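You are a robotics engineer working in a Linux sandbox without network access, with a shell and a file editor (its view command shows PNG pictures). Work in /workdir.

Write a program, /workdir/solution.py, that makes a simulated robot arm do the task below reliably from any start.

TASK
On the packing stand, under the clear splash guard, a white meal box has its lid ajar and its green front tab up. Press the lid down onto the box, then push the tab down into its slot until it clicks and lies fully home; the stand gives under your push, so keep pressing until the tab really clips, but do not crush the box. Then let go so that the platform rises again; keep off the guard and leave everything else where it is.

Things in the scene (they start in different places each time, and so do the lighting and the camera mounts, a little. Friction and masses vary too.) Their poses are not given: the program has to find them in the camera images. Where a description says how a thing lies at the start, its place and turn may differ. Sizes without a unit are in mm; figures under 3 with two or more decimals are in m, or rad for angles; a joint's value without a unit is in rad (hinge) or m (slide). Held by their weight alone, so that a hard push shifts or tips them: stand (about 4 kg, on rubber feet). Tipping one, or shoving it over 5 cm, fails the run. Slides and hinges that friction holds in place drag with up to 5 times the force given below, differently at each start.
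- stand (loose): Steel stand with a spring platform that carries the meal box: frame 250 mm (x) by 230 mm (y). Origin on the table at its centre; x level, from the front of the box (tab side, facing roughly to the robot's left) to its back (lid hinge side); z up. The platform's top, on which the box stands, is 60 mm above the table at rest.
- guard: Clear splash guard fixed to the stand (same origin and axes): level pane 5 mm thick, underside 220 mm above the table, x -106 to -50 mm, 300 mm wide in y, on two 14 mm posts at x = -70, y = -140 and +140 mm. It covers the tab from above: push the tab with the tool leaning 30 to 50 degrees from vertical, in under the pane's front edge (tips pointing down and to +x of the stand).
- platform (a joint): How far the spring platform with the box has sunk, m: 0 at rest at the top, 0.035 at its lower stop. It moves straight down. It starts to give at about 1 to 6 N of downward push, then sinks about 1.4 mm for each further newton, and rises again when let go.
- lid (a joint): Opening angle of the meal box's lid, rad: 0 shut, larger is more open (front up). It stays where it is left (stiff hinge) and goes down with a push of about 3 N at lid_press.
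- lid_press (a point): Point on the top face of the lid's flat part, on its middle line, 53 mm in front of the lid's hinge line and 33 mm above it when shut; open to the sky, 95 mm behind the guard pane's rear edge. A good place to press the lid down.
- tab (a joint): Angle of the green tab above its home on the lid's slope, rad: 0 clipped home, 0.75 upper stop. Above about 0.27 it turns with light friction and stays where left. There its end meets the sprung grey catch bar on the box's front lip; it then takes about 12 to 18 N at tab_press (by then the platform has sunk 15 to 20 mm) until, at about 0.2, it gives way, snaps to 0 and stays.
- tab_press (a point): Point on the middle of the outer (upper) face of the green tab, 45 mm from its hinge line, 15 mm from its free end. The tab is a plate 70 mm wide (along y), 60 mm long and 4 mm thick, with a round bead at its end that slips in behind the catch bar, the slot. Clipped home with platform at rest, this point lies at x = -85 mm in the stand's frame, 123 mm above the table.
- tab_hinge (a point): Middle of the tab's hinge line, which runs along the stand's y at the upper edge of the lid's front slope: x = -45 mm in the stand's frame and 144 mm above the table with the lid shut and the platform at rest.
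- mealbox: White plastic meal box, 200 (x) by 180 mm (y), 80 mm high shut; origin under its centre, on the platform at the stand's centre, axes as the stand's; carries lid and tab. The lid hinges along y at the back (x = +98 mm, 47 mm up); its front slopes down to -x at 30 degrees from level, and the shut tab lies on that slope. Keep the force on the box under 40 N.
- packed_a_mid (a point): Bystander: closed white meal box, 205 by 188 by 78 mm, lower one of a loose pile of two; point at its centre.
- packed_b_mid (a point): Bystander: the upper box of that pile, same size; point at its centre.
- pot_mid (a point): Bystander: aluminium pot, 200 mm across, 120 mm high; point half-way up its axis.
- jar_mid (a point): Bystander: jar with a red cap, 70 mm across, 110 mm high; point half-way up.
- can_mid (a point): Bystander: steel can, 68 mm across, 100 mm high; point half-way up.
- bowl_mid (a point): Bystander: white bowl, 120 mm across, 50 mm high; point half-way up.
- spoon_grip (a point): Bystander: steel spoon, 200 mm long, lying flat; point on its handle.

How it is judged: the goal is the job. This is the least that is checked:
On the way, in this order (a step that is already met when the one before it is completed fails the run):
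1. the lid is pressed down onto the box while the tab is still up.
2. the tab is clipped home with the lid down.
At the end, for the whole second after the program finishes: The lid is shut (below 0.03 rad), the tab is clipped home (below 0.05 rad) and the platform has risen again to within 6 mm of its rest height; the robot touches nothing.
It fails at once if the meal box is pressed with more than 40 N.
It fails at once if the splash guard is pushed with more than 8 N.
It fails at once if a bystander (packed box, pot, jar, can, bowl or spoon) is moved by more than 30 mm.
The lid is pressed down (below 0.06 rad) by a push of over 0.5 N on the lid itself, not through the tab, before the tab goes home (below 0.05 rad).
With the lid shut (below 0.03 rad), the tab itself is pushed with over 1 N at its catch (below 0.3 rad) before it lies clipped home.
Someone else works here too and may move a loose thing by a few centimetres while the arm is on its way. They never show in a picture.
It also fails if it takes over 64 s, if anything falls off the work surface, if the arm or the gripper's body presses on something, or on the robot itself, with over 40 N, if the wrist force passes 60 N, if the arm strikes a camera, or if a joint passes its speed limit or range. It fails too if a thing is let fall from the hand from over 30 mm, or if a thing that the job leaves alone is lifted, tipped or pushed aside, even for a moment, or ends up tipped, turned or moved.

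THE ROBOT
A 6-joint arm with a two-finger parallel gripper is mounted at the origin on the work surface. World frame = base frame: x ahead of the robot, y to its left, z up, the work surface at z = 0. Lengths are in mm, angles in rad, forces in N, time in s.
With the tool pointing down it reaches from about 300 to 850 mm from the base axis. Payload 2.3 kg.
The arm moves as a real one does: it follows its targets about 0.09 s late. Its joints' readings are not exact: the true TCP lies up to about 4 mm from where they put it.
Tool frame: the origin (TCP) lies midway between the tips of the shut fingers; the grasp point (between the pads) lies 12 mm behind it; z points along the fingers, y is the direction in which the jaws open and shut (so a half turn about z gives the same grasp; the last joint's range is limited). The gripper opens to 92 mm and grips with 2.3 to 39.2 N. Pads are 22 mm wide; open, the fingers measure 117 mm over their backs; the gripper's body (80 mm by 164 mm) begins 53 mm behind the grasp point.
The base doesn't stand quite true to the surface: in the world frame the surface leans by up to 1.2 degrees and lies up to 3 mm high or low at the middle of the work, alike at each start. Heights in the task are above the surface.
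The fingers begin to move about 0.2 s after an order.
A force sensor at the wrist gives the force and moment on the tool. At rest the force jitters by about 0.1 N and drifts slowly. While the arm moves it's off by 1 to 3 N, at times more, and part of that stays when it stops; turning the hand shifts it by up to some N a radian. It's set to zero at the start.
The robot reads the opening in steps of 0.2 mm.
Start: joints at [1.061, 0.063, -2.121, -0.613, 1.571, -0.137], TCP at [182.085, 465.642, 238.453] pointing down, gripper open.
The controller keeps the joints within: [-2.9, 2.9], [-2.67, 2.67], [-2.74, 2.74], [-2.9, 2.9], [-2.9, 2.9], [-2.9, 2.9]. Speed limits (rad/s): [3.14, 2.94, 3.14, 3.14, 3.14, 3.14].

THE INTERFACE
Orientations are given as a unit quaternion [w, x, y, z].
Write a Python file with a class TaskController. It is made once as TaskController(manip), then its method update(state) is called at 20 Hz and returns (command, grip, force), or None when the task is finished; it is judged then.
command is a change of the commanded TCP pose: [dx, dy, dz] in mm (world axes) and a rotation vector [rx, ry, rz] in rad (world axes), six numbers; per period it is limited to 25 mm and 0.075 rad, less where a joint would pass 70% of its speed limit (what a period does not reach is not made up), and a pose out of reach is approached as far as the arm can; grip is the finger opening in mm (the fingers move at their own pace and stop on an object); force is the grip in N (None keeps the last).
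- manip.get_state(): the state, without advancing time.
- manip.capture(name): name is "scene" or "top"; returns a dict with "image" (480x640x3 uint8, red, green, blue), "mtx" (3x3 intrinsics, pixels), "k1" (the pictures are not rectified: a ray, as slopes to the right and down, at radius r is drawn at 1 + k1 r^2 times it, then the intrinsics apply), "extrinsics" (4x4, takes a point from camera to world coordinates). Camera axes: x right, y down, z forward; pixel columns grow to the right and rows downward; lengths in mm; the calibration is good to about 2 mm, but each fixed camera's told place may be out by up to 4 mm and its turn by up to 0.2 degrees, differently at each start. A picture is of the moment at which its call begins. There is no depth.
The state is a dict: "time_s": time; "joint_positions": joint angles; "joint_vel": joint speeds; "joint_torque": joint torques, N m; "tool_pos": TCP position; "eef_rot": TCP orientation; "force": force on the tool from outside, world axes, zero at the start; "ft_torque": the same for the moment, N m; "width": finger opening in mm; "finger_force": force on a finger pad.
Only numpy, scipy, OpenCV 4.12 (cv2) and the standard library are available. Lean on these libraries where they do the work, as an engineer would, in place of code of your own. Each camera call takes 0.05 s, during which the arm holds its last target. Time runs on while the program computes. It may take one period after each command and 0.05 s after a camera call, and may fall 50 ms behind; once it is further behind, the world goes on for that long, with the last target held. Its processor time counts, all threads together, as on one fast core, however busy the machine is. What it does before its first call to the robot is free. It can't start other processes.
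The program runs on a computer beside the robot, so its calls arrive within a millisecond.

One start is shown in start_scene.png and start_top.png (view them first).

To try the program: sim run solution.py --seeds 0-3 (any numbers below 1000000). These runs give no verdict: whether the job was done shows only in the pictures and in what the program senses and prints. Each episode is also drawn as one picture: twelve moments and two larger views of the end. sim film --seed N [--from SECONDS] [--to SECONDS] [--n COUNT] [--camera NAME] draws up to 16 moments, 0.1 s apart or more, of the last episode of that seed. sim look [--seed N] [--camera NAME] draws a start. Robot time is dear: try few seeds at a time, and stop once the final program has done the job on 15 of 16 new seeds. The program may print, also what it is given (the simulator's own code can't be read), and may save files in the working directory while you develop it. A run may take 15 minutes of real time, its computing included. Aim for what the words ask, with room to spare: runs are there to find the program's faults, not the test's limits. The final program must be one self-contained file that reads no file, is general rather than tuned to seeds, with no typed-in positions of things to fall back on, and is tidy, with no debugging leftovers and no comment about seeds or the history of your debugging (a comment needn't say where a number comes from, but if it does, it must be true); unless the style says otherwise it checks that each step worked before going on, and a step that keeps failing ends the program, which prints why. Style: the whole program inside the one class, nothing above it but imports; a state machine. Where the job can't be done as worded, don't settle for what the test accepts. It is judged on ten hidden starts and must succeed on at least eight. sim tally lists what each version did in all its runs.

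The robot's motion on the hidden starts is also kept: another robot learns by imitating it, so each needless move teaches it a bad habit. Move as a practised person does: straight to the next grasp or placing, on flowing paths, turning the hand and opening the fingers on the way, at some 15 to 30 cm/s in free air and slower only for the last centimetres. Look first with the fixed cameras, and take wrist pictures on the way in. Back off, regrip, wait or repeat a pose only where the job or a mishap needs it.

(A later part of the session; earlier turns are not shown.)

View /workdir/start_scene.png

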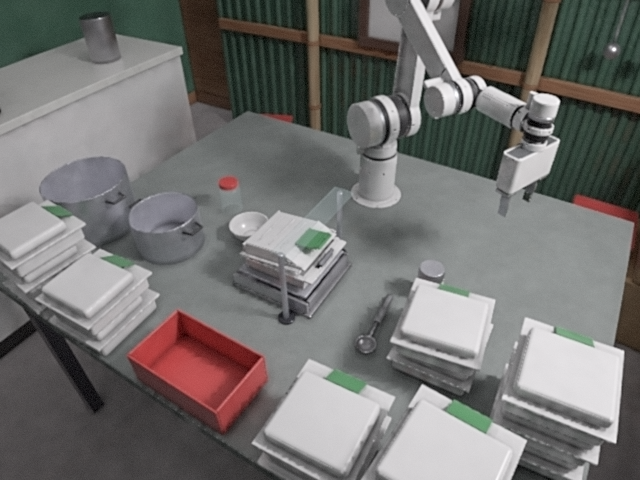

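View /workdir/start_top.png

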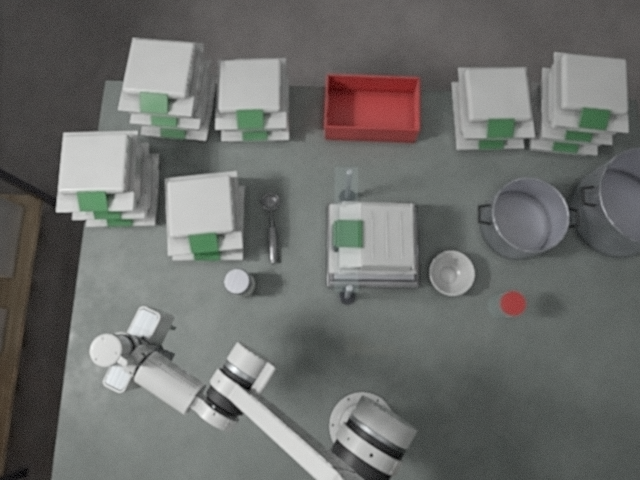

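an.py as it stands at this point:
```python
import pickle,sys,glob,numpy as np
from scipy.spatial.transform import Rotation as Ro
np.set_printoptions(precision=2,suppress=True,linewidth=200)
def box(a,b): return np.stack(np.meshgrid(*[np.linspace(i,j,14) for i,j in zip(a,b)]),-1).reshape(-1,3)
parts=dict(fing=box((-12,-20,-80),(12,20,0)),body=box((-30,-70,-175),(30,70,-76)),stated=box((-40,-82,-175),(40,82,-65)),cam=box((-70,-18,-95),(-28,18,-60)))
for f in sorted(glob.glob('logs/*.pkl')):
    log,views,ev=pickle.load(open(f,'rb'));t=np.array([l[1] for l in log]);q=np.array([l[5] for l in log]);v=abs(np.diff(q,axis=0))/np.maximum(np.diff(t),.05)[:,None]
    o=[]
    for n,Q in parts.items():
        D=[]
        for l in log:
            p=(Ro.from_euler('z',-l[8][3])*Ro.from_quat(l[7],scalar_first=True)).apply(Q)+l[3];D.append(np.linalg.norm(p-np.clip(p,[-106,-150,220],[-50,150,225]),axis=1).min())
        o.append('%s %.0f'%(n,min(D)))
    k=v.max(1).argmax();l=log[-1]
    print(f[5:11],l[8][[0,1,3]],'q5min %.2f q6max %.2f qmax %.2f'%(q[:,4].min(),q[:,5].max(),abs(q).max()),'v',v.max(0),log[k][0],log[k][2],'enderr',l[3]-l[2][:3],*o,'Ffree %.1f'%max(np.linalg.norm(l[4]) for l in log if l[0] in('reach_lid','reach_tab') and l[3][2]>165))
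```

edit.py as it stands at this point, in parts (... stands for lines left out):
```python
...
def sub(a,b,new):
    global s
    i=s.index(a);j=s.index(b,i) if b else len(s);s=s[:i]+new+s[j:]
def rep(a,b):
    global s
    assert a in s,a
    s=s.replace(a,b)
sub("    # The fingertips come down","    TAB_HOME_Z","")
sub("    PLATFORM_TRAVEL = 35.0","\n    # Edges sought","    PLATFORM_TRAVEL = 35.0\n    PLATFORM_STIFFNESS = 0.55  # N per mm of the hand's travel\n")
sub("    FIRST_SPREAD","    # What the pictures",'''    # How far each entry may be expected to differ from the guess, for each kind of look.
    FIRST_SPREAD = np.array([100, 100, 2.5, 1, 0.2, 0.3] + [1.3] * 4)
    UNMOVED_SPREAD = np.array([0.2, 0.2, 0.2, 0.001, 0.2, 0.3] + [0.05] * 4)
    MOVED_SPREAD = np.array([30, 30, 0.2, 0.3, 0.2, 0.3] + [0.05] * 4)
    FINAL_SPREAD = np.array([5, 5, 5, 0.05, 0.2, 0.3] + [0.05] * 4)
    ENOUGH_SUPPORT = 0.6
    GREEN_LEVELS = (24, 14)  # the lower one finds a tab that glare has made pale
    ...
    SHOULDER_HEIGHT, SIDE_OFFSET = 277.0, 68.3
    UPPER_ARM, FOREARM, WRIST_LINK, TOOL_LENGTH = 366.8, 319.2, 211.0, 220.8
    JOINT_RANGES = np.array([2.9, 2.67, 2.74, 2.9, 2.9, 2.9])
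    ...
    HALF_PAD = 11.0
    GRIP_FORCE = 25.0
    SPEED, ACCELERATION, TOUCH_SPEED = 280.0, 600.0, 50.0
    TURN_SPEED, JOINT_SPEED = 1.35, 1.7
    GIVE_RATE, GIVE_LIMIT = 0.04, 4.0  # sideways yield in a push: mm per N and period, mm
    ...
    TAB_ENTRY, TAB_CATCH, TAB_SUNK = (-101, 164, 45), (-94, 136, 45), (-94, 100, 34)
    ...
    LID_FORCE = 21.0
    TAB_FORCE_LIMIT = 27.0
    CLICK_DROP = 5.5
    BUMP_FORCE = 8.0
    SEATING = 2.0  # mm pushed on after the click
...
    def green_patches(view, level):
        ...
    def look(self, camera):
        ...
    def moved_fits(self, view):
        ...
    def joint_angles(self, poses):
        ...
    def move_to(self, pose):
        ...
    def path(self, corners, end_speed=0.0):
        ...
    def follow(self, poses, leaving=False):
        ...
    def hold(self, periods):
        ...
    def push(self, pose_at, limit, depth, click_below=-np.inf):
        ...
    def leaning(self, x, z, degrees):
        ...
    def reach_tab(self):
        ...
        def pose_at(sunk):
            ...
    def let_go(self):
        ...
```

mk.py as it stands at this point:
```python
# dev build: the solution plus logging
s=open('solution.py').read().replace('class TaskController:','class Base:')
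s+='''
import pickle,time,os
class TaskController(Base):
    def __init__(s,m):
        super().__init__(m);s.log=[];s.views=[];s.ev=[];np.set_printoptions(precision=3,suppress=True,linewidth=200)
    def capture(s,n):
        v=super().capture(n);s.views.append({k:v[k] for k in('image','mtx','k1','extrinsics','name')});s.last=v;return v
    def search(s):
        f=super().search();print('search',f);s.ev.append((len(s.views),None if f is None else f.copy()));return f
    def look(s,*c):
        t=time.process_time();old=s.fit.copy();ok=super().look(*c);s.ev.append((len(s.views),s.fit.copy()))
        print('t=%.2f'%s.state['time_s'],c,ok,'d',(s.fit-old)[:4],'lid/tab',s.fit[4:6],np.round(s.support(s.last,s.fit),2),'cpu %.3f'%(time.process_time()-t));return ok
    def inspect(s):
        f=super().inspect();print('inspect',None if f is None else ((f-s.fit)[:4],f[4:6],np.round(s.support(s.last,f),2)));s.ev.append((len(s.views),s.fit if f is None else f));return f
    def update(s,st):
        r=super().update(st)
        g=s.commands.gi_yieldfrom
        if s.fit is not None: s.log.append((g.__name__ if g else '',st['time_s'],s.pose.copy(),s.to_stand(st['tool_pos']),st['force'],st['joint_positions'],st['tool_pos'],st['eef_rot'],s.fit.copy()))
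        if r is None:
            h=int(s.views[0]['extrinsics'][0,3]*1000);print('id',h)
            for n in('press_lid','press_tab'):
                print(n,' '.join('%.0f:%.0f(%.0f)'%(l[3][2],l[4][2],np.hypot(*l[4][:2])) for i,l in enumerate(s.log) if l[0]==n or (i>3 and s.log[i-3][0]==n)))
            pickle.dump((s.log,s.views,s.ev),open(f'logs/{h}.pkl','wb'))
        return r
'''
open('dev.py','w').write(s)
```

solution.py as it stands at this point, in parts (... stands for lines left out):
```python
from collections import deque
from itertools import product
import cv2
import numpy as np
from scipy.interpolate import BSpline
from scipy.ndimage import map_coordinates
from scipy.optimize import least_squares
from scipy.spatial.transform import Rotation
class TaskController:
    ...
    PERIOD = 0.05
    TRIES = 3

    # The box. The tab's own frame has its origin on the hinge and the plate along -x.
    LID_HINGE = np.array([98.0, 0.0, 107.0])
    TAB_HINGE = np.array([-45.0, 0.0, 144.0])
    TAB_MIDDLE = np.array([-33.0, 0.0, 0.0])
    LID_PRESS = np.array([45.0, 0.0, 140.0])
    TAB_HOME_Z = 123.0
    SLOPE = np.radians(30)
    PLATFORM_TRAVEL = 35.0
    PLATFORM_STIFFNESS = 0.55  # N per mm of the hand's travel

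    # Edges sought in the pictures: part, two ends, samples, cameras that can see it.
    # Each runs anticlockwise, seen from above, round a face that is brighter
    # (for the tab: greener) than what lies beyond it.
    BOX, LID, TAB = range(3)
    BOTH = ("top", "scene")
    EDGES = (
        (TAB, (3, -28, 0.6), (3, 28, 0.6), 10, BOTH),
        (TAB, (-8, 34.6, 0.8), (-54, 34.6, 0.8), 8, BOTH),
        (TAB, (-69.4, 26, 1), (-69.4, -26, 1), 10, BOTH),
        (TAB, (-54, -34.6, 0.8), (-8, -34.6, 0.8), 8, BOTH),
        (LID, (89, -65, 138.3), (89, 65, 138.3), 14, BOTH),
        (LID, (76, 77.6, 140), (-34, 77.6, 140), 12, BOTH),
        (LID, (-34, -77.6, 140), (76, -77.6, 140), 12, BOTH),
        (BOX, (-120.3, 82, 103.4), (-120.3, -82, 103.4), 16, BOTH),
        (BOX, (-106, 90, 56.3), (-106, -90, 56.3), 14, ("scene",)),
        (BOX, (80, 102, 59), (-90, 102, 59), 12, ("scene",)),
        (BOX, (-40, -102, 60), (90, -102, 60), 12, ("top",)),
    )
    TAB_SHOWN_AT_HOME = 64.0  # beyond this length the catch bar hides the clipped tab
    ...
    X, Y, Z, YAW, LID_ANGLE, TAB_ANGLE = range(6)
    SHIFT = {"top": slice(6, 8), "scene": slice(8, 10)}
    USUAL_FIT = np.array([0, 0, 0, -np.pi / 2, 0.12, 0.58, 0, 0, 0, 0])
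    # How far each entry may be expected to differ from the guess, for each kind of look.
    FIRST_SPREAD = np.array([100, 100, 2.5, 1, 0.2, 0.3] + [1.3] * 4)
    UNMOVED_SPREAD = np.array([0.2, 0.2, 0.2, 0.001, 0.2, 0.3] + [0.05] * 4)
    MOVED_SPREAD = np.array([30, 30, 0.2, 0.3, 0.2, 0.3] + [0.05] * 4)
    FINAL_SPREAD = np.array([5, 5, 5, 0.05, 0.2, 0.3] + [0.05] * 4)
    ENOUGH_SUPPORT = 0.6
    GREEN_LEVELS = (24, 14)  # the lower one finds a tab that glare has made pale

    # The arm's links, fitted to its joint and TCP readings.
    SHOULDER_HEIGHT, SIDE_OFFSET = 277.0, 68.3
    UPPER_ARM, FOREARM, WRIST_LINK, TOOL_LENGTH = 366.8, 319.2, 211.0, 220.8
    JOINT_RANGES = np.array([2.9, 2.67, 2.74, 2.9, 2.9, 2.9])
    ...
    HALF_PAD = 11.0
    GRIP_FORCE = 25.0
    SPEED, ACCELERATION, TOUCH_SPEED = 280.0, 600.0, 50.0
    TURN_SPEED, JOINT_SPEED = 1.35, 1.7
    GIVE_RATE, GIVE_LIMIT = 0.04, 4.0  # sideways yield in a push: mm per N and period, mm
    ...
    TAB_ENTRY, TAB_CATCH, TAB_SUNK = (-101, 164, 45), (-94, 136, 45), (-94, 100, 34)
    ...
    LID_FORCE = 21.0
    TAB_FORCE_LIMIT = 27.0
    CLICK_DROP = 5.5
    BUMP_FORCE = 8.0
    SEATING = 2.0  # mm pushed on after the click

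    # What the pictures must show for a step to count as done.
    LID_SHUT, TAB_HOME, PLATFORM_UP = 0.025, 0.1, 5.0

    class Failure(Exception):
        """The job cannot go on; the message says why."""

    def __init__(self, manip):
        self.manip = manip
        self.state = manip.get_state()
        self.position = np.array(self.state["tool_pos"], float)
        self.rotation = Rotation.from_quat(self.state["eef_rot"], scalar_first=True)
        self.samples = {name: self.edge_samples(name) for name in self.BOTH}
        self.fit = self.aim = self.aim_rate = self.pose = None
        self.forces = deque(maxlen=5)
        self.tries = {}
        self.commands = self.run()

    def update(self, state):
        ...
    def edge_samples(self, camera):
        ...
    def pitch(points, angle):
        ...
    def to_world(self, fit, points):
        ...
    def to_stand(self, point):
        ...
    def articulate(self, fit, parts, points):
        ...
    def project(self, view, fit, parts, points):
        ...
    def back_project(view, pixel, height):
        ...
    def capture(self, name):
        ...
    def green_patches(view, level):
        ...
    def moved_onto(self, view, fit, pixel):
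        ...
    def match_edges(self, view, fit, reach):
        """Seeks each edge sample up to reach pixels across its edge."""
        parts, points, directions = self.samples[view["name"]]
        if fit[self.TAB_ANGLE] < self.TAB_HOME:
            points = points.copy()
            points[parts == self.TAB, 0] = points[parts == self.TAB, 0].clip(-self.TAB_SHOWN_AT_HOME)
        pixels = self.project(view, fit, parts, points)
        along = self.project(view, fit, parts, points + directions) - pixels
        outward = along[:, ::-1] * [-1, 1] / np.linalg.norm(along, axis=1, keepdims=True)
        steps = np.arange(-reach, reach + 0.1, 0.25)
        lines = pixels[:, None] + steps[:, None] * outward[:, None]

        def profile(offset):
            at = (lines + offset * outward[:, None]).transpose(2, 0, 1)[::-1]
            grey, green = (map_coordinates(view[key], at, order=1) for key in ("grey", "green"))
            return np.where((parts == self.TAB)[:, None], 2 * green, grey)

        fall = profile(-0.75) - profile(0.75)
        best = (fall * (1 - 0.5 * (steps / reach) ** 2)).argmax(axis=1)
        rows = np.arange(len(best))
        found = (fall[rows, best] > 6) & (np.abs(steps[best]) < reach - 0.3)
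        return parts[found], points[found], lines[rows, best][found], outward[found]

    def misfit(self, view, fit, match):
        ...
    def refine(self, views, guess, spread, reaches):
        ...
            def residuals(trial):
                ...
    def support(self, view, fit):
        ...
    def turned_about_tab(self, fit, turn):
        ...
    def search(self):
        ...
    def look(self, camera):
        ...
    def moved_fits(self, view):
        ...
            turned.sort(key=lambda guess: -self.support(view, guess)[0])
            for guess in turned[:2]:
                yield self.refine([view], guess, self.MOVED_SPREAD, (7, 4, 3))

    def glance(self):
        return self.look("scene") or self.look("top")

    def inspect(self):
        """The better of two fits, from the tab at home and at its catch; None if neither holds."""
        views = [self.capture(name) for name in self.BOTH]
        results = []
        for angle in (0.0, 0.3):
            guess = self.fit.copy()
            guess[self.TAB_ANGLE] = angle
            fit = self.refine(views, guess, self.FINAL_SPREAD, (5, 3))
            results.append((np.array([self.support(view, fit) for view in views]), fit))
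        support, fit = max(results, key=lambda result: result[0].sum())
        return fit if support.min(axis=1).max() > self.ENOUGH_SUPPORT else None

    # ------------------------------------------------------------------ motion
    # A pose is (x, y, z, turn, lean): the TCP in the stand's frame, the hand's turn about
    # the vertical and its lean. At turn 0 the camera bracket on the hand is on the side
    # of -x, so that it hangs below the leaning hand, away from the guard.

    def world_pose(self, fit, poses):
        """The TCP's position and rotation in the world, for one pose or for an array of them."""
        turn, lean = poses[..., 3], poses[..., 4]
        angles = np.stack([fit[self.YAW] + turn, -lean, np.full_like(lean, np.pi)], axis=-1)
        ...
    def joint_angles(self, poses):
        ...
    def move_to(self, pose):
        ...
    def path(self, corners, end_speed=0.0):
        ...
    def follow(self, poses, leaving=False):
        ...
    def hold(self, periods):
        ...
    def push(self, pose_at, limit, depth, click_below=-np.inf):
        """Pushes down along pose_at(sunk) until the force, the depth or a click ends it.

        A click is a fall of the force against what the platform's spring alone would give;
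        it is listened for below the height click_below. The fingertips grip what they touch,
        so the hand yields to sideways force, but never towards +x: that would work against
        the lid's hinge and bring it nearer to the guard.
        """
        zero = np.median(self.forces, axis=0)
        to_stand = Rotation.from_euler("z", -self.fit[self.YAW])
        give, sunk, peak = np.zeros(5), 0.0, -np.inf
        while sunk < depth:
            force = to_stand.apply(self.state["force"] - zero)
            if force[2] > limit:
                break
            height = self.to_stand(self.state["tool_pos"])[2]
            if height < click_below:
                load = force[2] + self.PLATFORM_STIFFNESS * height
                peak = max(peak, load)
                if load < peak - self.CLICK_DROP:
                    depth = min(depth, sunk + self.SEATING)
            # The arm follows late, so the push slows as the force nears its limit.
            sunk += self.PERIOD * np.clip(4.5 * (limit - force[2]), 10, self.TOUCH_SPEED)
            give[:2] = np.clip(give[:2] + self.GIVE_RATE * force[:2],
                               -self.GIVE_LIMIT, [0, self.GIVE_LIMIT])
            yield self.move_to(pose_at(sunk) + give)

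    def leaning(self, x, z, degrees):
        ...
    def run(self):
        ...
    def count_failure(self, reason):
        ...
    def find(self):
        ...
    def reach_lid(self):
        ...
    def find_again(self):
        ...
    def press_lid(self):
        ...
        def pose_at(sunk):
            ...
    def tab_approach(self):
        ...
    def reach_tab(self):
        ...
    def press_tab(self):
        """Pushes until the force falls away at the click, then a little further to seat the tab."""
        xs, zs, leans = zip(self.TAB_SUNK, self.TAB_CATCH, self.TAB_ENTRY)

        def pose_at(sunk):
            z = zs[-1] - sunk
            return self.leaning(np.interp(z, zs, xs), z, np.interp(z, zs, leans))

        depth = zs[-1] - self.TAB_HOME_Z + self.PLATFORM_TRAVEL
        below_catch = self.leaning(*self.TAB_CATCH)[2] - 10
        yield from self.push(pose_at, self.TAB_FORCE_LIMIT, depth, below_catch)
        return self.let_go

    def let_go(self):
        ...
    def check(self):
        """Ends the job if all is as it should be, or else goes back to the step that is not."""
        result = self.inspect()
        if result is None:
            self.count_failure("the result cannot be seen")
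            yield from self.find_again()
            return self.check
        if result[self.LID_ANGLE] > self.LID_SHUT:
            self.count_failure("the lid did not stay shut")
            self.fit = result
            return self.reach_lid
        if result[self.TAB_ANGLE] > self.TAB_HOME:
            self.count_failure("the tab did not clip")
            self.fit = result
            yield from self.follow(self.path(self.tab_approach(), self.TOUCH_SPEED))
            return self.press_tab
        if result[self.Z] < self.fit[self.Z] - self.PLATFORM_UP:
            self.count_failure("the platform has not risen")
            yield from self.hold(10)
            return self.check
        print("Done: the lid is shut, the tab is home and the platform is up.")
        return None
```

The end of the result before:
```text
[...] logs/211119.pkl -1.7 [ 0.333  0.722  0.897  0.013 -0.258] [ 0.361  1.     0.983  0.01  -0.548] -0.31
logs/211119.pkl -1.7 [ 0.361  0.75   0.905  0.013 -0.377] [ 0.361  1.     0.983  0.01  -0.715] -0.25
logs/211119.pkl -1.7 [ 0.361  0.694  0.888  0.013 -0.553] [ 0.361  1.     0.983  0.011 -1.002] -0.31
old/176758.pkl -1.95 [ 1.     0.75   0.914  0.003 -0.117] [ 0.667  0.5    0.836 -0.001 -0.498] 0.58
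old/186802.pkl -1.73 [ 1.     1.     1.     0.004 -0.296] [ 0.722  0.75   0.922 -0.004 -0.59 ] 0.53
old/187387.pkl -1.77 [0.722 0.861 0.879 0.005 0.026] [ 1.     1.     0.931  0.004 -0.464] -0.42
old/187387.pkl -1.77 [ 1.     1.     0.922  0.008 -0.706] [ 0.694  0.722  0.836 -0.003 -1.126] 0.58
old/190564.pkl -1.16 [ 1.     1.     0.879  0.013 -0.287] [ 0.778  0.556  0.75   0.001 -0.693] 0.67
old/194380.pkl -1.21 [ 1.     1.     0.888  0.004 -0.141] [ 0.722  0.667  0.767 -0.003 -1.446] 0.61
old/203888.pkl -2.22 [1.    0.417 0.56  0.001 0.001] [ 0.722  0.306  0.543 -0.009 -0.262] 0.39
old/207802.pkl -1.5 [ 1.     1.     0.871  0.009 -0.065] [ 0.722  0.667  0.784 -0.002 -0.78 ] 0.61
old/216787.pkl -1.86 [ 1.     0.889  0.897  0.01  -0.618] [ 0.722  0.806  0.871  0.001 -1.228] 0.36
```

```bash
cd /workdir; cat > edit2.py <<'E'
exec(open('edit.py').read().split('sub("    # The fingertips come down"')[0])
rep("[5, 5, 5, 0.05, 0.2, 0.3]","[5, 5, 5, 0.05, 0.2, 0.005]")
rep("LID_SHUT, TAB_HOME, PLATFORM_UP = 0.025, 0.1, 5.0","LID_SHUT, PLATFORM_UP = 0.035, 5.0\n    CLEAR_LEAD = 0.15  # of the support for a tab at home over that for a tab on its catch")
rep("    TAB_HOME_Z = 123.0\n","    TAB_HOME_Z = 123.0\n    CATCH_ANGLE = 0.22\n")
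rep("< self.TAB_HOME:","< self.CATCH_ANGLE / 2:")
rep("        self.tries = {}\n","        self.push_end = None\n        self.tries = {}\n")
sub("    def inspect","    # ------------------------------------------------------------------ motion",'''    def inspect(self):
        """The fit with the tab at home and its lead over one with the tab on its catch."""
        views = [self.capture(name) for name in self.BOTH]
        fits, supports = [], []
        for angle in (0.0, self.CATCH_ANGLE):
            guess = self.fit.copy()
            guess[self.TAB_ANGLE] = angle
            fits.append(self.refine(views, guess, self.FINAL_SPREAD, (4, 3)))
            supports.append([self.support(view, fits[-1]) for view in views])
        supports = np.array(supports)
        if supports.min(axis=2).max() <= self.ENOUGH_SUPPORT:
            return None, 0.0
        home, on_catch = supports[..., 1].sum(axis=1)
        return fits[0], home - on_catch

''')
rep("until the force, the depth or a click ends it.","and returns what ended it: force, depth or click.")
rep("give, sunk, peak = np.zeros(5), 0.0, -np.inf","give, sunk, peak, clicked = np.zeros(5), 0.0, -np.inf, False")
rep('''            if force[2] > limit:
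                break
''','''            if force[2] > limit:
                return "click" if clicked else "force"
''')
rep('''                if load < peak - self.CLICK_DROP:
                    depth = min(depth, sunk + self.SEATING)
''','''                if not clicked and load < peak - self.CLICK_DROP:
                    depth, clicked = sunk + self.SEATING, True
''')
rep("            yield self.move_to(pose_at(sunk) + give)\n","            yield self.move_to(pose_at(sunk) + give)\n        return \"click\" if clicked else \"depth\"\n")
rep('''        yield from self.push(pose_at, self.TAB_FORCE_LIMIT, depth, below_catch)
''','''        self.push_end = yield from self.push(pose_at, self.TAB_FORCE_LIMIT, depth, below_catch)
        # A full push on the tab would have sunk the platform well below this height.
        if self.push_end == "force" and self.to_stand(self.state["tool_pos"])[2] > below_catch - 15:
            self.push_end = "blocked"
''')
sub("        result = self.inspect()","        if result is None",'''        if self.push_end == "blocked":
            raise self.Failure("something in front of the stand blocks the hand")
        result, lead = self.inspect()
''')
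rep('''        if result[self.LID_ANGLE] > self.LID_SHUT:
            self.count_failure("the lid did not stay shut")
            self.fit = result
            return self.reach_lid
        if result[self.TAB_ANGLE] > self.TAB_HOME:
            self.count_failure("the tab did not clip")
            self.fit = result
''','''        if result[self.LID_ANGLE] > self.LID_SHUT:
            self.count_failure("the lid did not stay shut")
            self.fit = result
            return self.reach_lid
        # Seen from straight ahead both look alike; then the click decides.
        if lead < (-self.CLEAR_LEAD if self.push_end == "click" else self.CLEAR_LEAD):
            self.count_failure("the tab did not clip")
''')
rep('''            self.count_failure("the result cannot be seen")
            yield from self.find_again()
''','''            self.count_failure("the result cannot be seen")
            yield from self.find_again()
''')
open('solution.py','w').write(s)
m=open('mk.py').read()
m=m.replace("f=super().inspect();print('inspect',","f,lead=super().inspect();print('inspect',s.push_end,round(lead,2),").replace("s.fit if f is None else f));return f","s.fit if f is None else f));return f,lead")
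open('mk.py','w').write(m)
E
python3 edit2.py; python3 mk.py; mv logs/* old/; cat solution.py; sim run dev.py --seeds 12,100-106 | grep -v -e press_lid -e drawn; python3 an.py
```

```text
from collections import deque
from itertools import product

import cv2
import numpy as np
from scipy.interpolate import BSpline
from scipy.ndimage import map_coordinates
from scipy.optimize import least_squares
from scipy.spatial.transform import Rotation


class TaskController:
    """Shuts the meal box's lid and clips its tab, both with the tips of the shut fingers.

    States: find -> reach_lid -> press_lid -> reach_tab -> press_tab -> let_go -> check.
    Each is a generator that yields one command per period and returns the next state.
    Lengths are in mm and, unless said otherwise, in the stand's frame.
    """

    PERIOD = 0.05
    TRIES = 3

    # The box. The tab's own frame has its origin on the hinge and the plate along -x.
    LID_HINGE = np.array([98.0, 0.0, 107.0])
    TAB_HINGE = np.array([-45.0, 0.0, 144.0])
    TAB_MIDDLE = np.array([-33.0, 0.0, 0.0])
    LID_PRESS = np.array([45.0, 0.0, 140.0])
    TAB_HOME_Z = 123.0
    CATCH_ANGLE = 0.22
    SLOPE = np.radians(30)
    PLATFORM_TRAVEL = 35.0
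    PLATFORM_STIFFNESS = 0.55  # N per mm of the hand's travel

    # Edges sought in the pictures: part, two ends, samples, cameras that can see it.
    # Each runs anticlockwise, seen from above, round a face that is brighter
    # (for the tab: greener) than what lies beyond it.
    BOX, LID, TAB = range(3)
    BOTH = ("top", "scene")
    EDGES = (
        (TAB, (3, -28, 0.6), (3, 28, 0.6), 10, BOTH),
        (TAB, (-8, 34.6, 0.8), (-54, 34.6, 0.8), 8, BOTH),
        (TAB, (-69.4, 26, 1), (-69.4, -26, 1), 10, BOTH),
        (TAB, (-54, -34.6, 0.8), (-8, -34.6, 0.8), 8, BOTH),
        (LID, (89, -65, 138.3), (89, 65, 138.3), 14, BOTH),
        (LID, (76, 77.6, 140), (-34, 77.6, 140), 12, BOTH),
        (LID, (-34, -77.6, 140), (76, -77.6, 140), 12, BOTH),
        (BOX, (-120.3, 82, 103.4), (-120.3, -82, 103.4), 16, BOTH),
        (BOX, (-106, 90, 56.3), (-106, -90, 56.3), 14, ("scene",)),
        (BOX, (80, 102, 59), (-90, 102, 59), 12, ("scene",)),
        (BOX, (-40, -102, 60), (90, -102, 60), 12, ("top",)),
    )
    TAB_SHOWN_AT_HOME = 64.0  # beyond this length the catch bar hides the clipped tab

    # The fitted vector: the stand's pose in the world, the two hinge angles, and for
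    # each camera a shift in pixels that takes up the error of its calibration.
    X, Y, Z, YAW, LID_ANGLE, TAB_ANGLE = range(6)
    SHIFT = {"top": slice(6, 8), "scene": slice(8, 10)}
    USUAL_FIT = np.array([0, 0, 0, -np.pi / 2, 0.12, 0.58, 0, 0, 0, 0])
    # How far each entry may be expected to differ from the guess, for each kind of look.
    FIRST_SPREAD = np.array([100, 100, 2.5, 1, 0.2, 0.3] + [1.3] * 4)
    UNMOVED_SPREAD = np.array([0.2, 0.2, 0.2, 0.001, 0.2, 0.3] + [0.05] * 4)
    MOVED_SPREAD = np.array([30, 30, 0.2, 0.3, 0.2, 0.3] + [0.05] * 4)
    FINAL_SPREAD = np.array([5, 5, 5, 0.05, 0.2, 0.005] + [0.05] * 4)
    ENOUGH_SUPPORT = 0.6
    GREEN_LEVELS = (24, 14)  # the lower one finds a tab that glare has made pale

    # The arm's links, fitted to its joint and TCP readings.
    SHOULDER_HEIGHT, SIDE_OFFSET = 277.0, 68.3
    UPPER_ARM, FOREARM, WRIST_LINK, TOOL_LENGTH = 366.8, 319.2, 211.0, 220.8
    JOINT_RANGES = np.array([2.9, 2.67, 2.74, 2.9, 2.9, 2.9])

    # The hand and its speeds.
    HALF_PAD = 11.0
    GRIP_FORCE = 25.0
    SPEED, ACCELERATION, TOUCH_SPEED = 280.0, 600.0, 50.0
    TURN_SPEED, JOINT_SPEED = 1.35, 1.7
    GIVE_RATE, GIVE_LIMIT = 0.04, 4.0  # sideways yield in a push: mm per N and period, mm

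    # The way of the fingertips on the tab, as (x, z, lean in degrees). They come down near
    # its end with a strong lean, which keeps the hand off the guard. Once under the guard
    # the hand straightens somewhat, which keeps it above the things in front of the stand.
    TAB_ENTRY, TAB_CATCH, TAB_SUNK = (-101, 164, 45), (-94, 136, 45), (-94, 100, 34)

    # The pushes, in N.
    LID_FORCE = 21.0
    TAB_FORCE_LIMIT = 27.0
    CLICK_DROP = 5.5
    BUMP_FORCE = 8.0
    SEATING = 2.0  # mm pushed on after the click

    # What the pictures must show for a step to count as done.
    LID_SHUT, PLATFORM_UP = 0.035, 5.0
    CLEAR_LEAD = 0.15  # of the support for a tab at home over that for a tab on its catch

    class Failure(Exception):
        """The job cannot go on; the message says why."""

    def __init__(self, manip):
        self.manip = manip
        self.state = manip.get_state()
        self.position = np.array(self.state["tool_pos"], float)
        self.rotation = Rotation.from_quat(self.state["eef_rot"], scalar_first=True)
        self.samples = {name: self.edge_samples(name) for name in self.BOTH}
        self.fit = self.aim = self.aim_rate = self.pose = None
        self.forces = deque(maxlen=5)
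        self.push_end = None
        self.tries = {}
        self.commands = self.run()

    def update(self, state):
        self.state = state
        self.forces.append(state["force"])
        command = next(self.commands, None)
        return None if command is None else (command, 0.0, self.GRIP_FORCE)

    # ------------------------------------------------------------------ vision

    def edge_samples(self, camera):
        """Points along the edges that a camera sees: part, place and unit direction."""
        parts, points, directions = [], [], []
        for part, start, end, count, cameras in self.EDGES:
            if camera in cameras:
                along = np.subtract(end, start)
                parts += [part] * count
                points += list(np.linspace(start, end, count))
                directions += [along / np.linalg.norm(along)] * count
        return np.array(parts), np.array(points), np.array(directions)

    @staticmethod
    def pitch(points, angle):
        c, s = np.cos(angle), np.sin(angle)
        return points @ np.array([[c, 0, -s], [0, 1, 0], [s, 0, c]])

    def to_world(self, fit, points):
        c, s = np.cos(fit[self.YAW]), np.sin(fit[self.YAW])
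        return points @ np.array([[c, s, 0], [-s, c, 0], [0, 0, 1]]) + fit[:3]

    def to_stand(self, point):
        return Rotation.from_euler("z", -self.fit[self.YAW]).apply(point - self.fit[:3])

    def articulate(self, fit, parts, points):
        """Moves points of the box, the lid and the tab to where the hinge angles put them."""
        on_tab, on_lid = np.equal(parts, self.TAB), np.not_equal(parts, self.BOX)
        tab = self.pitch(points, fit[self.TAB_ANGLE] - self.SLOPE) + self.TAB_HINGE
        points = np.where(on_tab[..., None], tab, points)
        lid = self.pitch(points - self.LID_HINGE, fit[self.LID_ANGLE]) + self.LID_HINGE
        return np.where(on_lid[..., None], lid, points)

    def project(self, view, fit, parts, points):
        world = self.to_world(fit, self.articulate(fit, parts, points))
        local = (world - view["extrinsics"][:3, 3]) @ view["extrinsics"][:3, :3]
        slopes = local[..., :2] / local[..., 2:]
        slopes = slopes * (1 + view["k1"] * (slopes ** 2).sum(-1, keepdims=True))
        pixels = slopes * view["mtx"].diagonal()[:2] + view["mtx"][:2, 2]
        return pixels + fit[self.SHIFT[view["name"]]]

    @staticmethod
    def back_project(view, pixel, height):
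        """The world point at the given height that is drawn at a pixel."""
        distortion = np.array([view["k1"], 0, 0, 0])
        slopes = cv2.undistortPoints(np.array([[pixel]], float), view["mtx"], distortion)
        ray = view["extrinsics"][:3, :3] @ np.append(slopes, 1)
        eye = view["extrinsics"][:3, 3]
        return eye + ray * (height - eye[2]) / ray[2]

    def capture(self, name):
        view = dict(self.manip.capture(name), name=name)
        red, green, blue = cv2.split(cv2.GaussianBlur(view["image"].astype(np.float32), (5, 5), 0.8))
        view["grey"] = (red + green + blue) / 3
        view["green"] = green - (red + blue) / 2
        return view

    @staticmethod
    def green_patches(view, level):
        """Middles, in pixels, of the green patches that are about as large as a tab."""
        _, _, stats, middles = cv2.connectedComponentsWithStats((view["green"] > level).astype(np.uint8))
        areas = stats[:, cv2.CC_STAT_AREA]
        return middles[(areas > 200) & (areas < 1500)]

    def moved_onto(self, view, fit, pixel):
        """The fit, slid over the table until the middle of its tab is drawn at a pixel."""
        tab = self.to_world(fit, self.articulate(fit, self.TAB, self.TAB_MIDDLE))
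        seen = self.back_project(view, pixel - fit[self.SHIFT[view["name"]]], tab[2])
        moved = fit.copy()
        moved[:2] += (seen - tab)[:2]
        return moved

    def match_edges(self, view, fit, reach):
        """Seeks each edge sample up to reach pixels across its edge."""
        parts, points, directions = self.samples[view["name"]]
        if fit[self.TAB_ANGLE] < self.CATCH_ANGLE / 2:
            points = points.copy()
            points[parts == self.TAB, 0] = points[parts == self.TAB, 0].clip(-self.TAB_SHOWN_AT_HOME)
        pixels = self.project(view, fit, parts, points)
        along = self.project(view, fit, parts, points + directions) - pixels
        outward = along[:, ::-1] * [-1, 1] / np.linalg.norm(along, axis=1, keepdims=True)
        steps = np.arange(-reach, reach + 0.1, 0.25)
        lines = pixels[:, None] + steps[:, None] * outward[:, None]

        def profile(offset):
            at = (lines + offset * outward[:, None]).transpose(2, 0, 1)[::-1]
            grey, green = (map_coordinates(view[key], at, order=1) for key in ("grey", "green"))
            return np.where((parts == self.TAB)[:, None], 2 * green, grey)

        fall = profile(-0.75) - profile(0.75)
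        best = (fall * (1 - 0.5 * (steps / reach) ** 2)).argmax(axis=1)
        rows = np.arange(len(best))
        found = (fall[rows, best] > 6) & (np.abs(steps[best]) < reach - 0.3)
        return parts[found], points[found], lines[rows, best][found], outward[found]

    def misfit(self, view, fit, match):
        parts, points, pixels, outward = match
        return ((self.project(view, fit, parts, points) - pixels) * outward).sum(axis=1)

    def refine(self, views, guess, spread, reaches):
        """Pulls the model's edges onto those in the pictures, held near the guess."""
        fit = guess
        for reach in reaches:
            matches = [self.match_edges(view, fit, reach) for view in views]

            def residuals(trial):
                errors = np.concatenate([self.misfit(v, trial, m) for v, m in zip(views, matches)])
                softened = errors / (1 + (errors / (0.2 * reach)) ** 2) ** 0.25
                return np.append(softened, (trial - guess) / spread)

            fit = least_squares(residuals, fit, method="lm", x_scale="jac", ftol=1e-2).x
        return fit

    def support(self, view, fit):
        """The shares of all edge samples, and of the tab's, that a picture bears out."""
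        parts = self.samples[view["name"]][0]
        match = self.match_edges(view, fit, 3)
        good = match[0][np.abs(self.misfit(view, fit, match)) < 1.2]
        return len(good) / len(parts), np.sum(good == self.TAB) / np.sum(parts == self.TAB)

    def turned_about_tab(self, fit, turn):
        turned = fit.copy()
        turned[self.YAW] += turn
        tab = self.articulate(fit, self.TAB, self.TAB_MIDDLE)
        turned[:3] += self.to_world(fit, tab) - self.to_world(turned, tab)
        return turned

    def search(self):
        """Tries each green patch, at several turns, as the tab of the box on the stand."""
        top, scene = views = [self.capture(name) for name in self.BOTH]
        for source, level in product(views, self.GREEN_LEVELS):
            guesses = [self.turned_about_tab(self.moved_onto(source, self.USUAL_FIT, pixel), turn)
                       for pixel in self.green_patches(source, level)
                       for turn in np.linspace(-0.9, 0.9, 13)]
            guesses.sort(key=lambda guess: -len(self.match_edges(source, guess, 3)[0]))
            for guess in guesses[:4]:
                fit = self.refine(views, guess, self.FIRST_SPREAD, (9, 6, 4, 3))
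                if min(self.support(top, fit) + self.support(scene, fit)) > self.ENOUGH_SUPPORT:
                    return fit
        return None

    def look(self, camera):
        """Reads the hinge angles anew, and the stand's pose if it has moved; False if not seen."""
        view = self.capture(camera)
        fit = self.refine([view], self.fit, self.UNMOVED_SPREAD, (6, 3))
        support = self.support(view, fit)
        if support[0] < 0.8:
            for moved in self.moved_fits(view):
                moved_support = self.support(view, moved)
                if min(moved_support) > self.ENOUGH_SUPPORT and moved_support[0] > support[0] + 0.1:
                    fit, support = moved, moved_support
                if support[0] >= 0.8:
                    break
        if min(support) <= self.ENOUGH_SUPPORT:
            return False
        self.fit = fit
        return True

    def moved_fits(self, view):
        """Fits that start from a green patch near where the tab was."""
        guesses = [self.moved_onto(view, self.fit, pixel)
                   for level in self.GREEN_LEVELS for pixel in self.green_patches(view, level)]
        guesses = [guess for guess in guesses if np.linalg.norm(guess[:2] - self.fit[:2]) < 90]
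        if guesses:
            turned = [self.turned_about_tab(guesses[0], turn) for turn in np.linspace(-0.3, 0.3, 7)]
            turned.sort(key=lambda guess: -self.support(view, guess)[0])
            for guess in turned[:2]:
                yield self.refine([view], guess, self.MOVED_SPREAD, (7, 4, 3))

    def glance(self):
        return self.look("scene") or self.look("top")

    def inspect(self):
        """The fit with the tab at home and its lead over one with the tab on its catch."""
        views = [self.capture(name) for name in self.BOTH]
        fits, supports = [], []
        for angle in (0.0, self.CATCH_ANGLE):
            guess = self.fit.copy()
            guess[self.TAB_ANGLE] = angle
            fits.append(self.refine(views, guess, self.FINAL_SPREAD, (4, 3)))
            supports.append([self.support(view, fits[-1]) for view in views])
        supports = np.array(supports)
        if supports.min(axis=2).max() <= self.ENOUGH_SUPPORT:
            return None, 0.0
        home, on_catch = supports[..., 1].sum(axis=1)
        return fits[0], home - on_catch

    # ------------------------------------------------------------------ motion
    # A pose is (x, y, z, turn, lean): the TCP in the stand's frame, the hand's turn about
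    # the vertical and its lean. At turn 0 the camera bracket on the hand is on the side
    # of -x, so that it hangs below the leaning hand, away from the guard.

    def world_pose(self, fit, poses):
        """The TCP's position and rotation in the world, for one pose or for an array of them."""
        turn, lean = poses[..., 3], poses[..., 4]
        angles = np.stack([fit[self.YAW] + turn, -lean, np.full_like(lean, np.pi)], axis=-1)
< truncated lines 312-451 >
...12, 0, 0)]
        if self.pose[0] < 0:
            corners[:0] = [self.pose + share * (above - self.pose) for share in (0.3, 0.7, 1)]
            corners[0][2] = corners[1][2] = above[2]
        poses = self.path(corners, self.TOUCH_SPEED)
        yield from self.follow(poses[:-15])
        if not self.glance():
            yield from self.find_again()
        yield from self.follow(poses[-15:])
        return self.press_lid

    def find_again(self):
        """Holds still until the box is seen again."""
        while True:
            yield from self.hold(6)
            if self.glance():
                return
            self.count_failure("the box is out of sight")

    def press_lid(self):
        """Pushes along the lid's arc, harder than a stiff hinge needs, as the platform gives too."""
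        start = self.pose.copy()
        shut_x, _, shut_z = self.LID_PRESS

        def pose_at(sunk):
            z = start[2] - sunk
            return np.array([np.interp(z, [shut_z - 14, start[2] - 12], [shut_x, start[0]]), 0, z, 0, 0])

        yield from self.push(pose_at, self.LID_FORCE, start[2] - shut_z + self.PLATFORM_TRAVEL)
        self.fit[self.LID_ANGLE] = 0.0
        return self.reach_tab

    def tab_approach(self):
        """The corners of the way down in front of the guard and in under its edge."""
        return [self.leaning(-152, 200, 33), self.leaning(-112, 176, 44),
                self.leaning(*self.TAB_ENTRY)]

    def reach_tab(self):
        """Rises and checks the lid, then crosses the guard and leans in to the tab."""
        x = self.LID_PRESS[0]
        corners = [(x, 0, 170, 0, 0), (x, 0, 265, 0, 0), self.leaning(-75, 272, 10),
                   self.leaning(-180, 272, 22)]
        poses = self.path(corners + self.tab_approach(), self.TOUCH_SPEED)
        risen = np.argmax(poses[:, 2] > 225)
        yield from self.follow(poses[:risen], leaving=True)
        if not self.glance():
            yield from self.find_again()
        if self.fit[self.LID_ANGLE] > self.LID_SHUT:
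            self.count_failure("the lid did not shut")
            return self.reach_lid
        in_front = np.argmin(poses[:, 0]) - 3
        yield from self.follow(poses[risen:in_front])
        self.glance()
        yield from self.follow(poses[in_front:])
        return self.press_tab

    def press_tab(self):
        """Pushes until the force falls away at the click, then a little further to seat the tab."""
        xs, zs, leans = zip(self.TAB_SUNK, self.TAB_CATCH, self.TAB_ENTRY)

        def pose_at(sunk):
            z = zs[-1] - sunk
            return self.leaning(np.interp(z, zs, xs), z, np.interp(z, zs, leans))

        depth = zs[-1] - self.TAB_HOME_Z + self.PLATFORM_TRAVEL
        below_catch = self.leaning(*self.TAB_CATCH)[2] - 10
        self.push_end = yield from self.push(pose_at, self.TAB_FORCE_LIMIT, depth, below_catch)
        # A full push on the tab would have sunk the platform well below this height.
        if self.push_end == "force" and self.to_stand(self.state["tool_pos"])[2] > below_catch - 15:
            self.push_end = "blocked"
        return self.let_go

    def let_go(self):
        """Lifts off and backs out from under the guard, far enough for the cameras to see."""
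        corners = [self.leaning(-96, 132, 44), self.leaning(-150, 180, 36),
                   self.leaning(-160, 260, 20)]
        yield from self.follow(self.path(corners), leaving=True)
        yield from self.hold(2)
        return self.check

    def check(self):
        """Ends the job if all is as it should be, or else goes back to the step that is not."""
        if self.push_end == "blocked":
            raise self.Failure("something in front of the stand blocks the hand")
        result, lead = self.inspect()
        if result is None:
            self.count_failure("the result cannot be seen")
            yield from self.find_again()
            return self.check
        if result[self.LID_ANGLE] > self.LID_SHUT:
            self.count_failure("the lid did not stay shut")
            self.fit = result
            return self.reach_lid
        # Seen from straight ahead both look alike; then the click decides.
        if lead < (-self.CLEAR_LEAD if self.push_end == "click" else self.CLEAR_LEAD):
            self.count_failure("the tab did not clip")
            yield from self.follow(self.path(self.tab_approach(), self.TOUCH_SPEED))
            return self.press_tab
        if result[self.Z] < self.fit[self.Z] - self.PLATFORM_UP:
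            self.count_failure("the platform has not risen")
            yield from self.hold(10)
            return self.check
        print("Done: the lid is shut, the tab is home and the platform is up.")
        return None
seed 12: ran (11.5 s)
  peaks (forces smoothed over 0.04 s; joint_speed as a share of its limit): {'wrist_N': 21.77, 'joint_speed': 0.46}
  printed:
    search [571.96   28.281   0.247  -2.225   0.101   0.469  -0.55    0.145  -0.447  -0.106]
    t=2.75 ('scene',) True d [ 0.005  0.002 -0.009 -0.   ] lid/tab [0.101 0.473] [0.99 1.  ] cpu 0.043
    t=5.70 ('scene',) True d [-0.023  0.037 -0.003 -0.   ] lid/tab [0.006 0.454] [0.99 1.  ] cpu 0.040
    t=6.65 ('scene',) True d [ 0.001  0.019 -0.015 -0.   ] lid/tab [0.005 0.457] [0.83 1.  ] cpu 0.051
    inspect click 0.0 (array([ 0.497,  0.089,  0.249, -0.003]), array([0.015, 0.   ]), array([0.82, 1.  ]))
    Done: the lid is shut, the tab is home and the platform is up.
    id 199700
    press_tab 175:0(0) 172:-1(1) 170:1(0) 168:0(1) 166:0(0) 164:0(1) 162:1(1) 160:0(0) 157:0(0) 155:0(0) 152:3(1) 149:3(3) 147:3(4) 144:4(4) 141:4(2) 137:8(1) 135:5(2) 133:7(2) 131:9(2) 129:10(3) 127:12(3) 124:13(5) 122:15(5) 119:16(5) 117:17(6) 115:17(7) 112:13(6) 109:33(7) 107:12(2) 106:13(2)
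seed 100: ran (11.91 s, 0.06 s of it while the program computed)
  peaks (forces smoothed over 0.04 s; joint_speed as a share of its limit): {'wrist_N': 22.08, 'joint_speed': 0.28}
  printed:
    search [ 535.847 -180.215   -0.039   -1.962    0.13     0.484    0.902   -0.085    0.858   -0.214]
    t=3.01 ('scene',) True d [ 0.041 -0.011 -0.016  0.   ] lid/tab [0.126 0.494] [0.98 1.  ] cpu 0.046
    t=6.16 ('scene',) True d [ 0.001  0.017 -0.009  0.   ] lid/tab [0.005 0.472] [0.98 1.  ] cpu 0.071
    t=7.11 ('scene',) True d [ 0.004  0.027 -0.022  0.   ] lid/tab [0.004 0.479] [0.96 1.  ] cpu 0.055
    inspect force 0.31 (array([-0.539, -0.303, -0.783, -0.   ]), array([0.011, 0.   ]), array([0.88, 1.  ]))
    Done: the lid is shut, the tab is home and the platform is up.
    id 206189
    press_tab 174:-0(1) 172:-0(1) 170:-0(1) 169:-0(1) 167:1(1) 165:0(0) 163:0(1) 160:0(1) 157:0(0) 154:-0(1) 151:4(4) 149:5(5) 147:5(5) 144:4(5) 142:5(3) 139:4(2) 136:5(2) 134:8(3) 132:9(4) 130:11(5) 127:13(6) 125:15(6) 123:15(7) 120:17(7) 118:17(7) 116:18(6) 114:16(6) 111:33(4) 109:12(2) 108:14(5)
seed 101: ran (11.28 s, 0.08 s of it while the program computed)
  peaks (forces smoothed over 0.04 s; joint_speed as a share of its limit): {'wrist_N': 20.43, 'joint_speed': 0.53}
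  printed:
    search [512.014  24.713   1.243  -0.972   0.123   0.574  -0.668  -0.357  -0.596   0.045]
    t=2.48 ('scene',) True d [ 0.007 -0.012  0.001 -0.   ] lid/tab [0.116 0.623] [0.91 1.  ] cpu 0.037
    t=5.48 ('scene',) True d [ 0.033 -0.012 -0.024 -0.   ] lid/tab [0.004 0.631] [0.87 1.  ] cpu 0.043
    t=6.43 ('scene',) True d [ 0.005  0.004 -0.008 -0.   ] lid/tab [0.004 0.644] [0.9 1. ] cpu 0.061
    inspect force 0.72 (array([ 0.093,  0.165, -0.328,  0.001]), array([0.011, 0.001]), array([0.92, 1.  ]))
    Done: the lid is shut, the tab is home and the platform is up.
    id 211269
    press_tab 172:-0(1) 170:-0(1) 168:-1(0) 166:0(0) 165:1(0) 164:1(0) 162:1(0) 159:2(1) 157:7(5) 154:7(5) 152:6(6) 149:6(6) 146:5(6) 143:6(2) 140:6(2) 138:8(2) 136:9(4) 134:10(6) 132:12(6) 130:13(5) 128:14(4) 125:15(5) 123:16(5) 121:17(4) 119:15(6) 116:31(4) 113:16(3) 112:15(5)
seed 102: ran (11.77 s, 0.07 s of it while the program computed)
  peaks (forces smoothed over 0.04 s; joint_speed as a share of its limit): {'wrist_N': 20.75, 'joint_speed': 0.37}
  printed:
    search [472.907 -70.357   0.224  -2.15    0.119   0.533  -0.243  -1.152   0.701  -0.931]
    t=2.72 ('scene',) True d [ 0.004  0.001 -0.012  0.   ] lid/tab [0.12  0.529] [0.94 1.  ] cpu 0.037
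    t=5.77 ('scene',) True d [-0.03   0.025  0.004 -0.   ] lid/tab [0.004 0.523] [0.95 1.  ] cpu 0.047
    t=6.72 ('scene',) True d [-0.018  0.032 -0.014 -0.   ] lid/tab [0.002 0.529] [0.89 1.  ] cpu 0.061
    inspect click 0.03 (array([ 0.108,  0.138,  0.015, -0.002]), array([0.011, 0.   ]), array([0.84, 1.  ]))
    Done: the lid is shut, the tab is home and the platform is up.
    id 220028
    press_tab 175:-0(0) 172:-0(0) 170:-0(1) 169:-0(0) 167:-0(0) 165:0(0) 162:0(1) 159:-1(1) 156:0(1) 154:3(3) 152:4(5) 149:6(6) 147:7(7) 145:7(6) 142:7(6) 139:7(5) 136:7(3) 133:7(2) 131:8(2) 128:9(3) 126:10(4) 123:13(4) 121:14(5) 119:16(5) 116:17(6) 114:18(5) 112:20(6) 110:20(6) 109:20(4) 107:19(7) 106:9(4) 105:16(3) 103:18(3) 101:16(2)
seed 103: ran (11.15 s)
  peaks (forces smoothed over 0.04 s; joint_speed as a share of its limit): {'wrist_N': 21.11, 'joint_speed': 0.36}
  printed:
    search [482.395  54.458   0.919  -1.769   0.122   0.48   -2.021  -0.505  -1.445  -0.828]
    t=2.40 ('scene',) True d [ 0.014 -0.019 -0.013 -0.   ] lid/tab [0.124 0.472] [0.89 1.  ] cpu 0.040
    t=5.40 ('scene',) True d [-0.053  0.029  0.027 -0.   ] lid/tab [-0.015  0.55 ] [0.87 1.  ] cpu 0.064
    t=6.35 ('scene',) True d [-0.048  0.025  0.023 -0.   ] lid/tab [-0.011  0.531] [0.87 1.  ] cpu 0.066
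    inspect click 0.44 (array([-0.171,  0.182,  0.292,  0.001]), array([-0.007,  0.   ]), array([0.86, 1.  ]))
    Done: the lid is shut, the tab is home and the platform is up.
    id 199117
    press_tab 175:-1(1) 173:-1(0) 171:-0(0) 169:-0(1) 167:-0(0) 165:0(0) 162:0(0) 159:0(1) 156:-0(1) 154:0(0) 151:1(1) 149:2(2) 146:2(3) 144:2(3) 141:3(2) 138:4(1) 136:7(3) 133:8(3) 131:10(3) 129:11(4) 126:12(5) 124:13(6) 122:14(6) 120:15(7) 117:16(8) 114:5(3) 112:12(6) 110:16(4) 108:14(6)
seed 104: ran (11.1 s)
  peaks (forces smoothed over 0.04 s; joint_speed as a share of its limit): {'wrist_N': 20.09, 'joint_speed': 0.4}
  printed:
    search [ 433.785 -102.863   -0.46    -2.104    0.087    0.42    -0.097    0.718   -0.353   -0.787]
    t=2.65 ('scene',) True d [ 0.01   0.009 -0.009 -0.   ] lid/tab [0.091 0.411] [0.97 1.  ] cpu 0.061
    t=5.40 ('scene',) True d [ 0.011  0.012 -0.013 -0.   ] lid/tab [0.003 0.414] [0.97 1.  ] cpu 0.060
    t=6.35 ('scene',) True d [ 0.021  0.001 -0.015 -0.   ] lid/tab [0.002 0.418] [0.94 1.  ] cpu 0.053
    inspect click 0.25 (array([-0.129,  0.098, -0.416, -0.   ]), array([0.008, 0.   ]), array([0.87, 1.  ]))
    Done: the lid is shut, the tab is home and the platform is up.
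    id 190819
    press_tab 175:-1(1) 173:-1(1) 171:-0(1) 169:-0(0) 167:-0(0) 165:0(0) 162:0(0) 159:0(0) 156:0(0) 154:0(0) 151:1(0) 149:2(2) 146:2(4) 144:3(3) 141:7(2) 139:6(2) 136:8(2) 134:10(3) 132:11(4) 129:12(4) 127:14(5) 125:15(6) 122:16(7) 120:15(8) 117:8(4) 115:15(6) 112:15(2) 110:14(7)
seed 105: ran (11.2 s)
  peaks (forces smoothed over 0.04 s; joint_speed as a share of its limit): {'wrist_N': 20.7, 'joint_speed': 0.31}
  printed:
    search [527.047  63.      1.886  -1.564   0.116   0.458  -0.98   -1.288  -0.55   -2.123]
    t=2.30 ('scene',) True d [ 0.005 -0.004 -0.004  0.   ] lid/tab [0.116 0.457] [0.88 1.  ] cpu 0.046
    t=5.35 ('scene',) True d [ 0.006 -0.007 -0.003  0.   ] lid/tab [0.009 0.475] [0.84 1.  ] cpu 0.065
    t=6.30 ('scene',) True d [ 0.001  0.02  -0.015  0.   ] lid/tab [0.008 0.484] [0.78 1.  ] cpu 0.181
    inspect click 0.64 (array([ 0.078, -0.224, -0.569, -0.002]), array([0.016, 0.   ]), array([0.8, 1. ]))
    Done: the lid is shut, the tab is home and the platform is up.
    id 195687
    press_tab 175:-0(1) 172:-0(1) 170:-0(1) 169:-0(0) 167:0(1) 165:0(1) 162:1(0) 160:0(0) 157:0(0) 154:1(0) 151:4(2) 149:4(4) 147:4(5) 144:5(5) 142:5(3) 139:5(2) 136:5(1) 134:7(1) 132:8(2) 129:10(4) 127:11(4) 125:13(5) 122:13(6) 120:15(7) 118:16(6) 115:17(7) 113:17(7) 111:10(5) 109:20(4) 106:18(2) 104:16(3)
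seed 106: ran (12.29 s, 0.09 s of it while the program computed)
  peaks (forces smoothed over 0.04 s; joint_speed as a share of its limit): {'wrist_N': 20.46, 'joint_speed': 0.54}
  printed:
    search [585.275 -56.348   0.364  -0.74    0.127   0.706   0.128  -0.545   0.939  -0.736]
    t=2.84 ('scene',) True d [-0.016  0.03  -0.    -0.   ] lid/tab [0.129 0.71 ] [0.8 1. ] cpu 0.067
    t=6.19 ('scene',) True d [ 0.002  0.003 -0.011  0.   ] lid/tab [-0.001  0.718] [0.73 1.  ] cpu 0.116
    t=7.19 ('scene',) True d [-0.022  0.017 -0.002 -0.   ] lid/tab [-0.001  0.725] [0.78 1.  ] cpu 0.120
    inspect click 0.58 (array([-0.756,  0.597, -0.856,  0.003]), array([0.012, 0.001]), array([0.78, 0.97]))
    Done: the lid is shut, the tab is home and the platform is up.
    id 207461
    press_tab 171:0(1) 168:0(1) 165:-0(1) 164:0(0) 164:0(0) 164:1(0) 163:1(0) 161:2(1) 158:2(1) 155:2(1) 152:2(2) 149:2(1) 146:2(1) 142:3(1) 139:6(1) 137:5(4) 135:6(7) 134:8(8) 133:8(6) 131:10(5) 129:11(4) 126:12(3) 124:13(2) 122:13(2) 119:9(4) 116:25(4) 113:13(1) 113:11(5)
8 run
190819 [ 433.83 -102.84   -2.1 ] q5min 0.95 q6max 2.35 qmax 2.49 v [0.8  0.83 0.73 1.25 0.65 0.82] reach_tab [ 38.42  -0.08 215.73   0.     0.01] enderr [ 0.45 -0.1  -0.33] fing 13 body 13 stated 0 cam 25 Ffree 2.5
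195687 [527.06  63.01  -1.56] q5min 0.86 q6max 2.13 qmax 2.20 v [0.71 0.63 0.52 0.96 0.74 0.86] reach_tab [ 40.    -0.17 208.33   0.     0.01] enderr [ 0.43  0.2  -0.19] fing 14 body 13 stated 0 cam 24 Ffree 3.0
199117 [482.31  54.49  -1.77] q5min 0.94 q6max 2.34 qmax 2.37 v [0.72 0.73 0.75 1.11 0.65 0.85] reach_tab [ 39.87  -0.15 209.11   0.     0.01] enderr [ 0.57 -0.14 -0.49] fing 14 body 13 stated 0 cam 25 Ffree 2.0
199700 [571.94  28.34  -2.23] q5min 1.09 q6max 2.60 qmax 2.60 v [0.55 0.81 1.45 1.09 0.48 0.96] reach_tab [-129.51    0.    271.49    0.      0.32] enderr [0.42 0.09 0.05] fing 14 body 13 stated 0 cam 25 Ffree 2.7
206189 [ 535.89 -180.18   -1.96] q5min 0.85 q6max 2.06 qmax 2.33 v [0.76 0.58 0.47 0.88 0.77 0.78] reach_tab [ 37.29  -0.06 219.85   0.     0.01] enderr [ 0.57  0.14 -0.15] fing 14 body 13 stated 0 cam 24 Ffree 2.4
207461 [585.24 -56.3   -0.74] q5min 1.01 q6max 0.80 qmax 2.52 v [0.64 1.32 0.98 1.69 0.41 0.43] reach_tab [-123.94    0.    198.11    0.      0.67] enderr [ 0.13 -0.05  2.45] fing 17 body 13 stated 0 cam 22 Ffree 2.4
211269 [512.06  24.69  -0.97] q5min 0.81 q6max 1.37 qmax 2.49 v [0.78 1.36 0.49 1.65 0.75 0.74] let_go [-136.87   -0.01  212.45    0.      0.53] enderr [0.58 0.85 2.1 ] fing 15 body 13 stated 0 cam 23 Ffree 2.7
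220028 [472.86 -70.3   -2.15] q5min 0.99 q6max 2.44 qmax 2.44 v [0.72 0.76 0.88 1.16 0.59 0.86] reach_tab [ 39.95  -0.15 208.71   0.     0.01] enderr [ 0.39  0.06 -0.12] fing 14 body 14 stated 0 cam 25 Ffree 2.6
```

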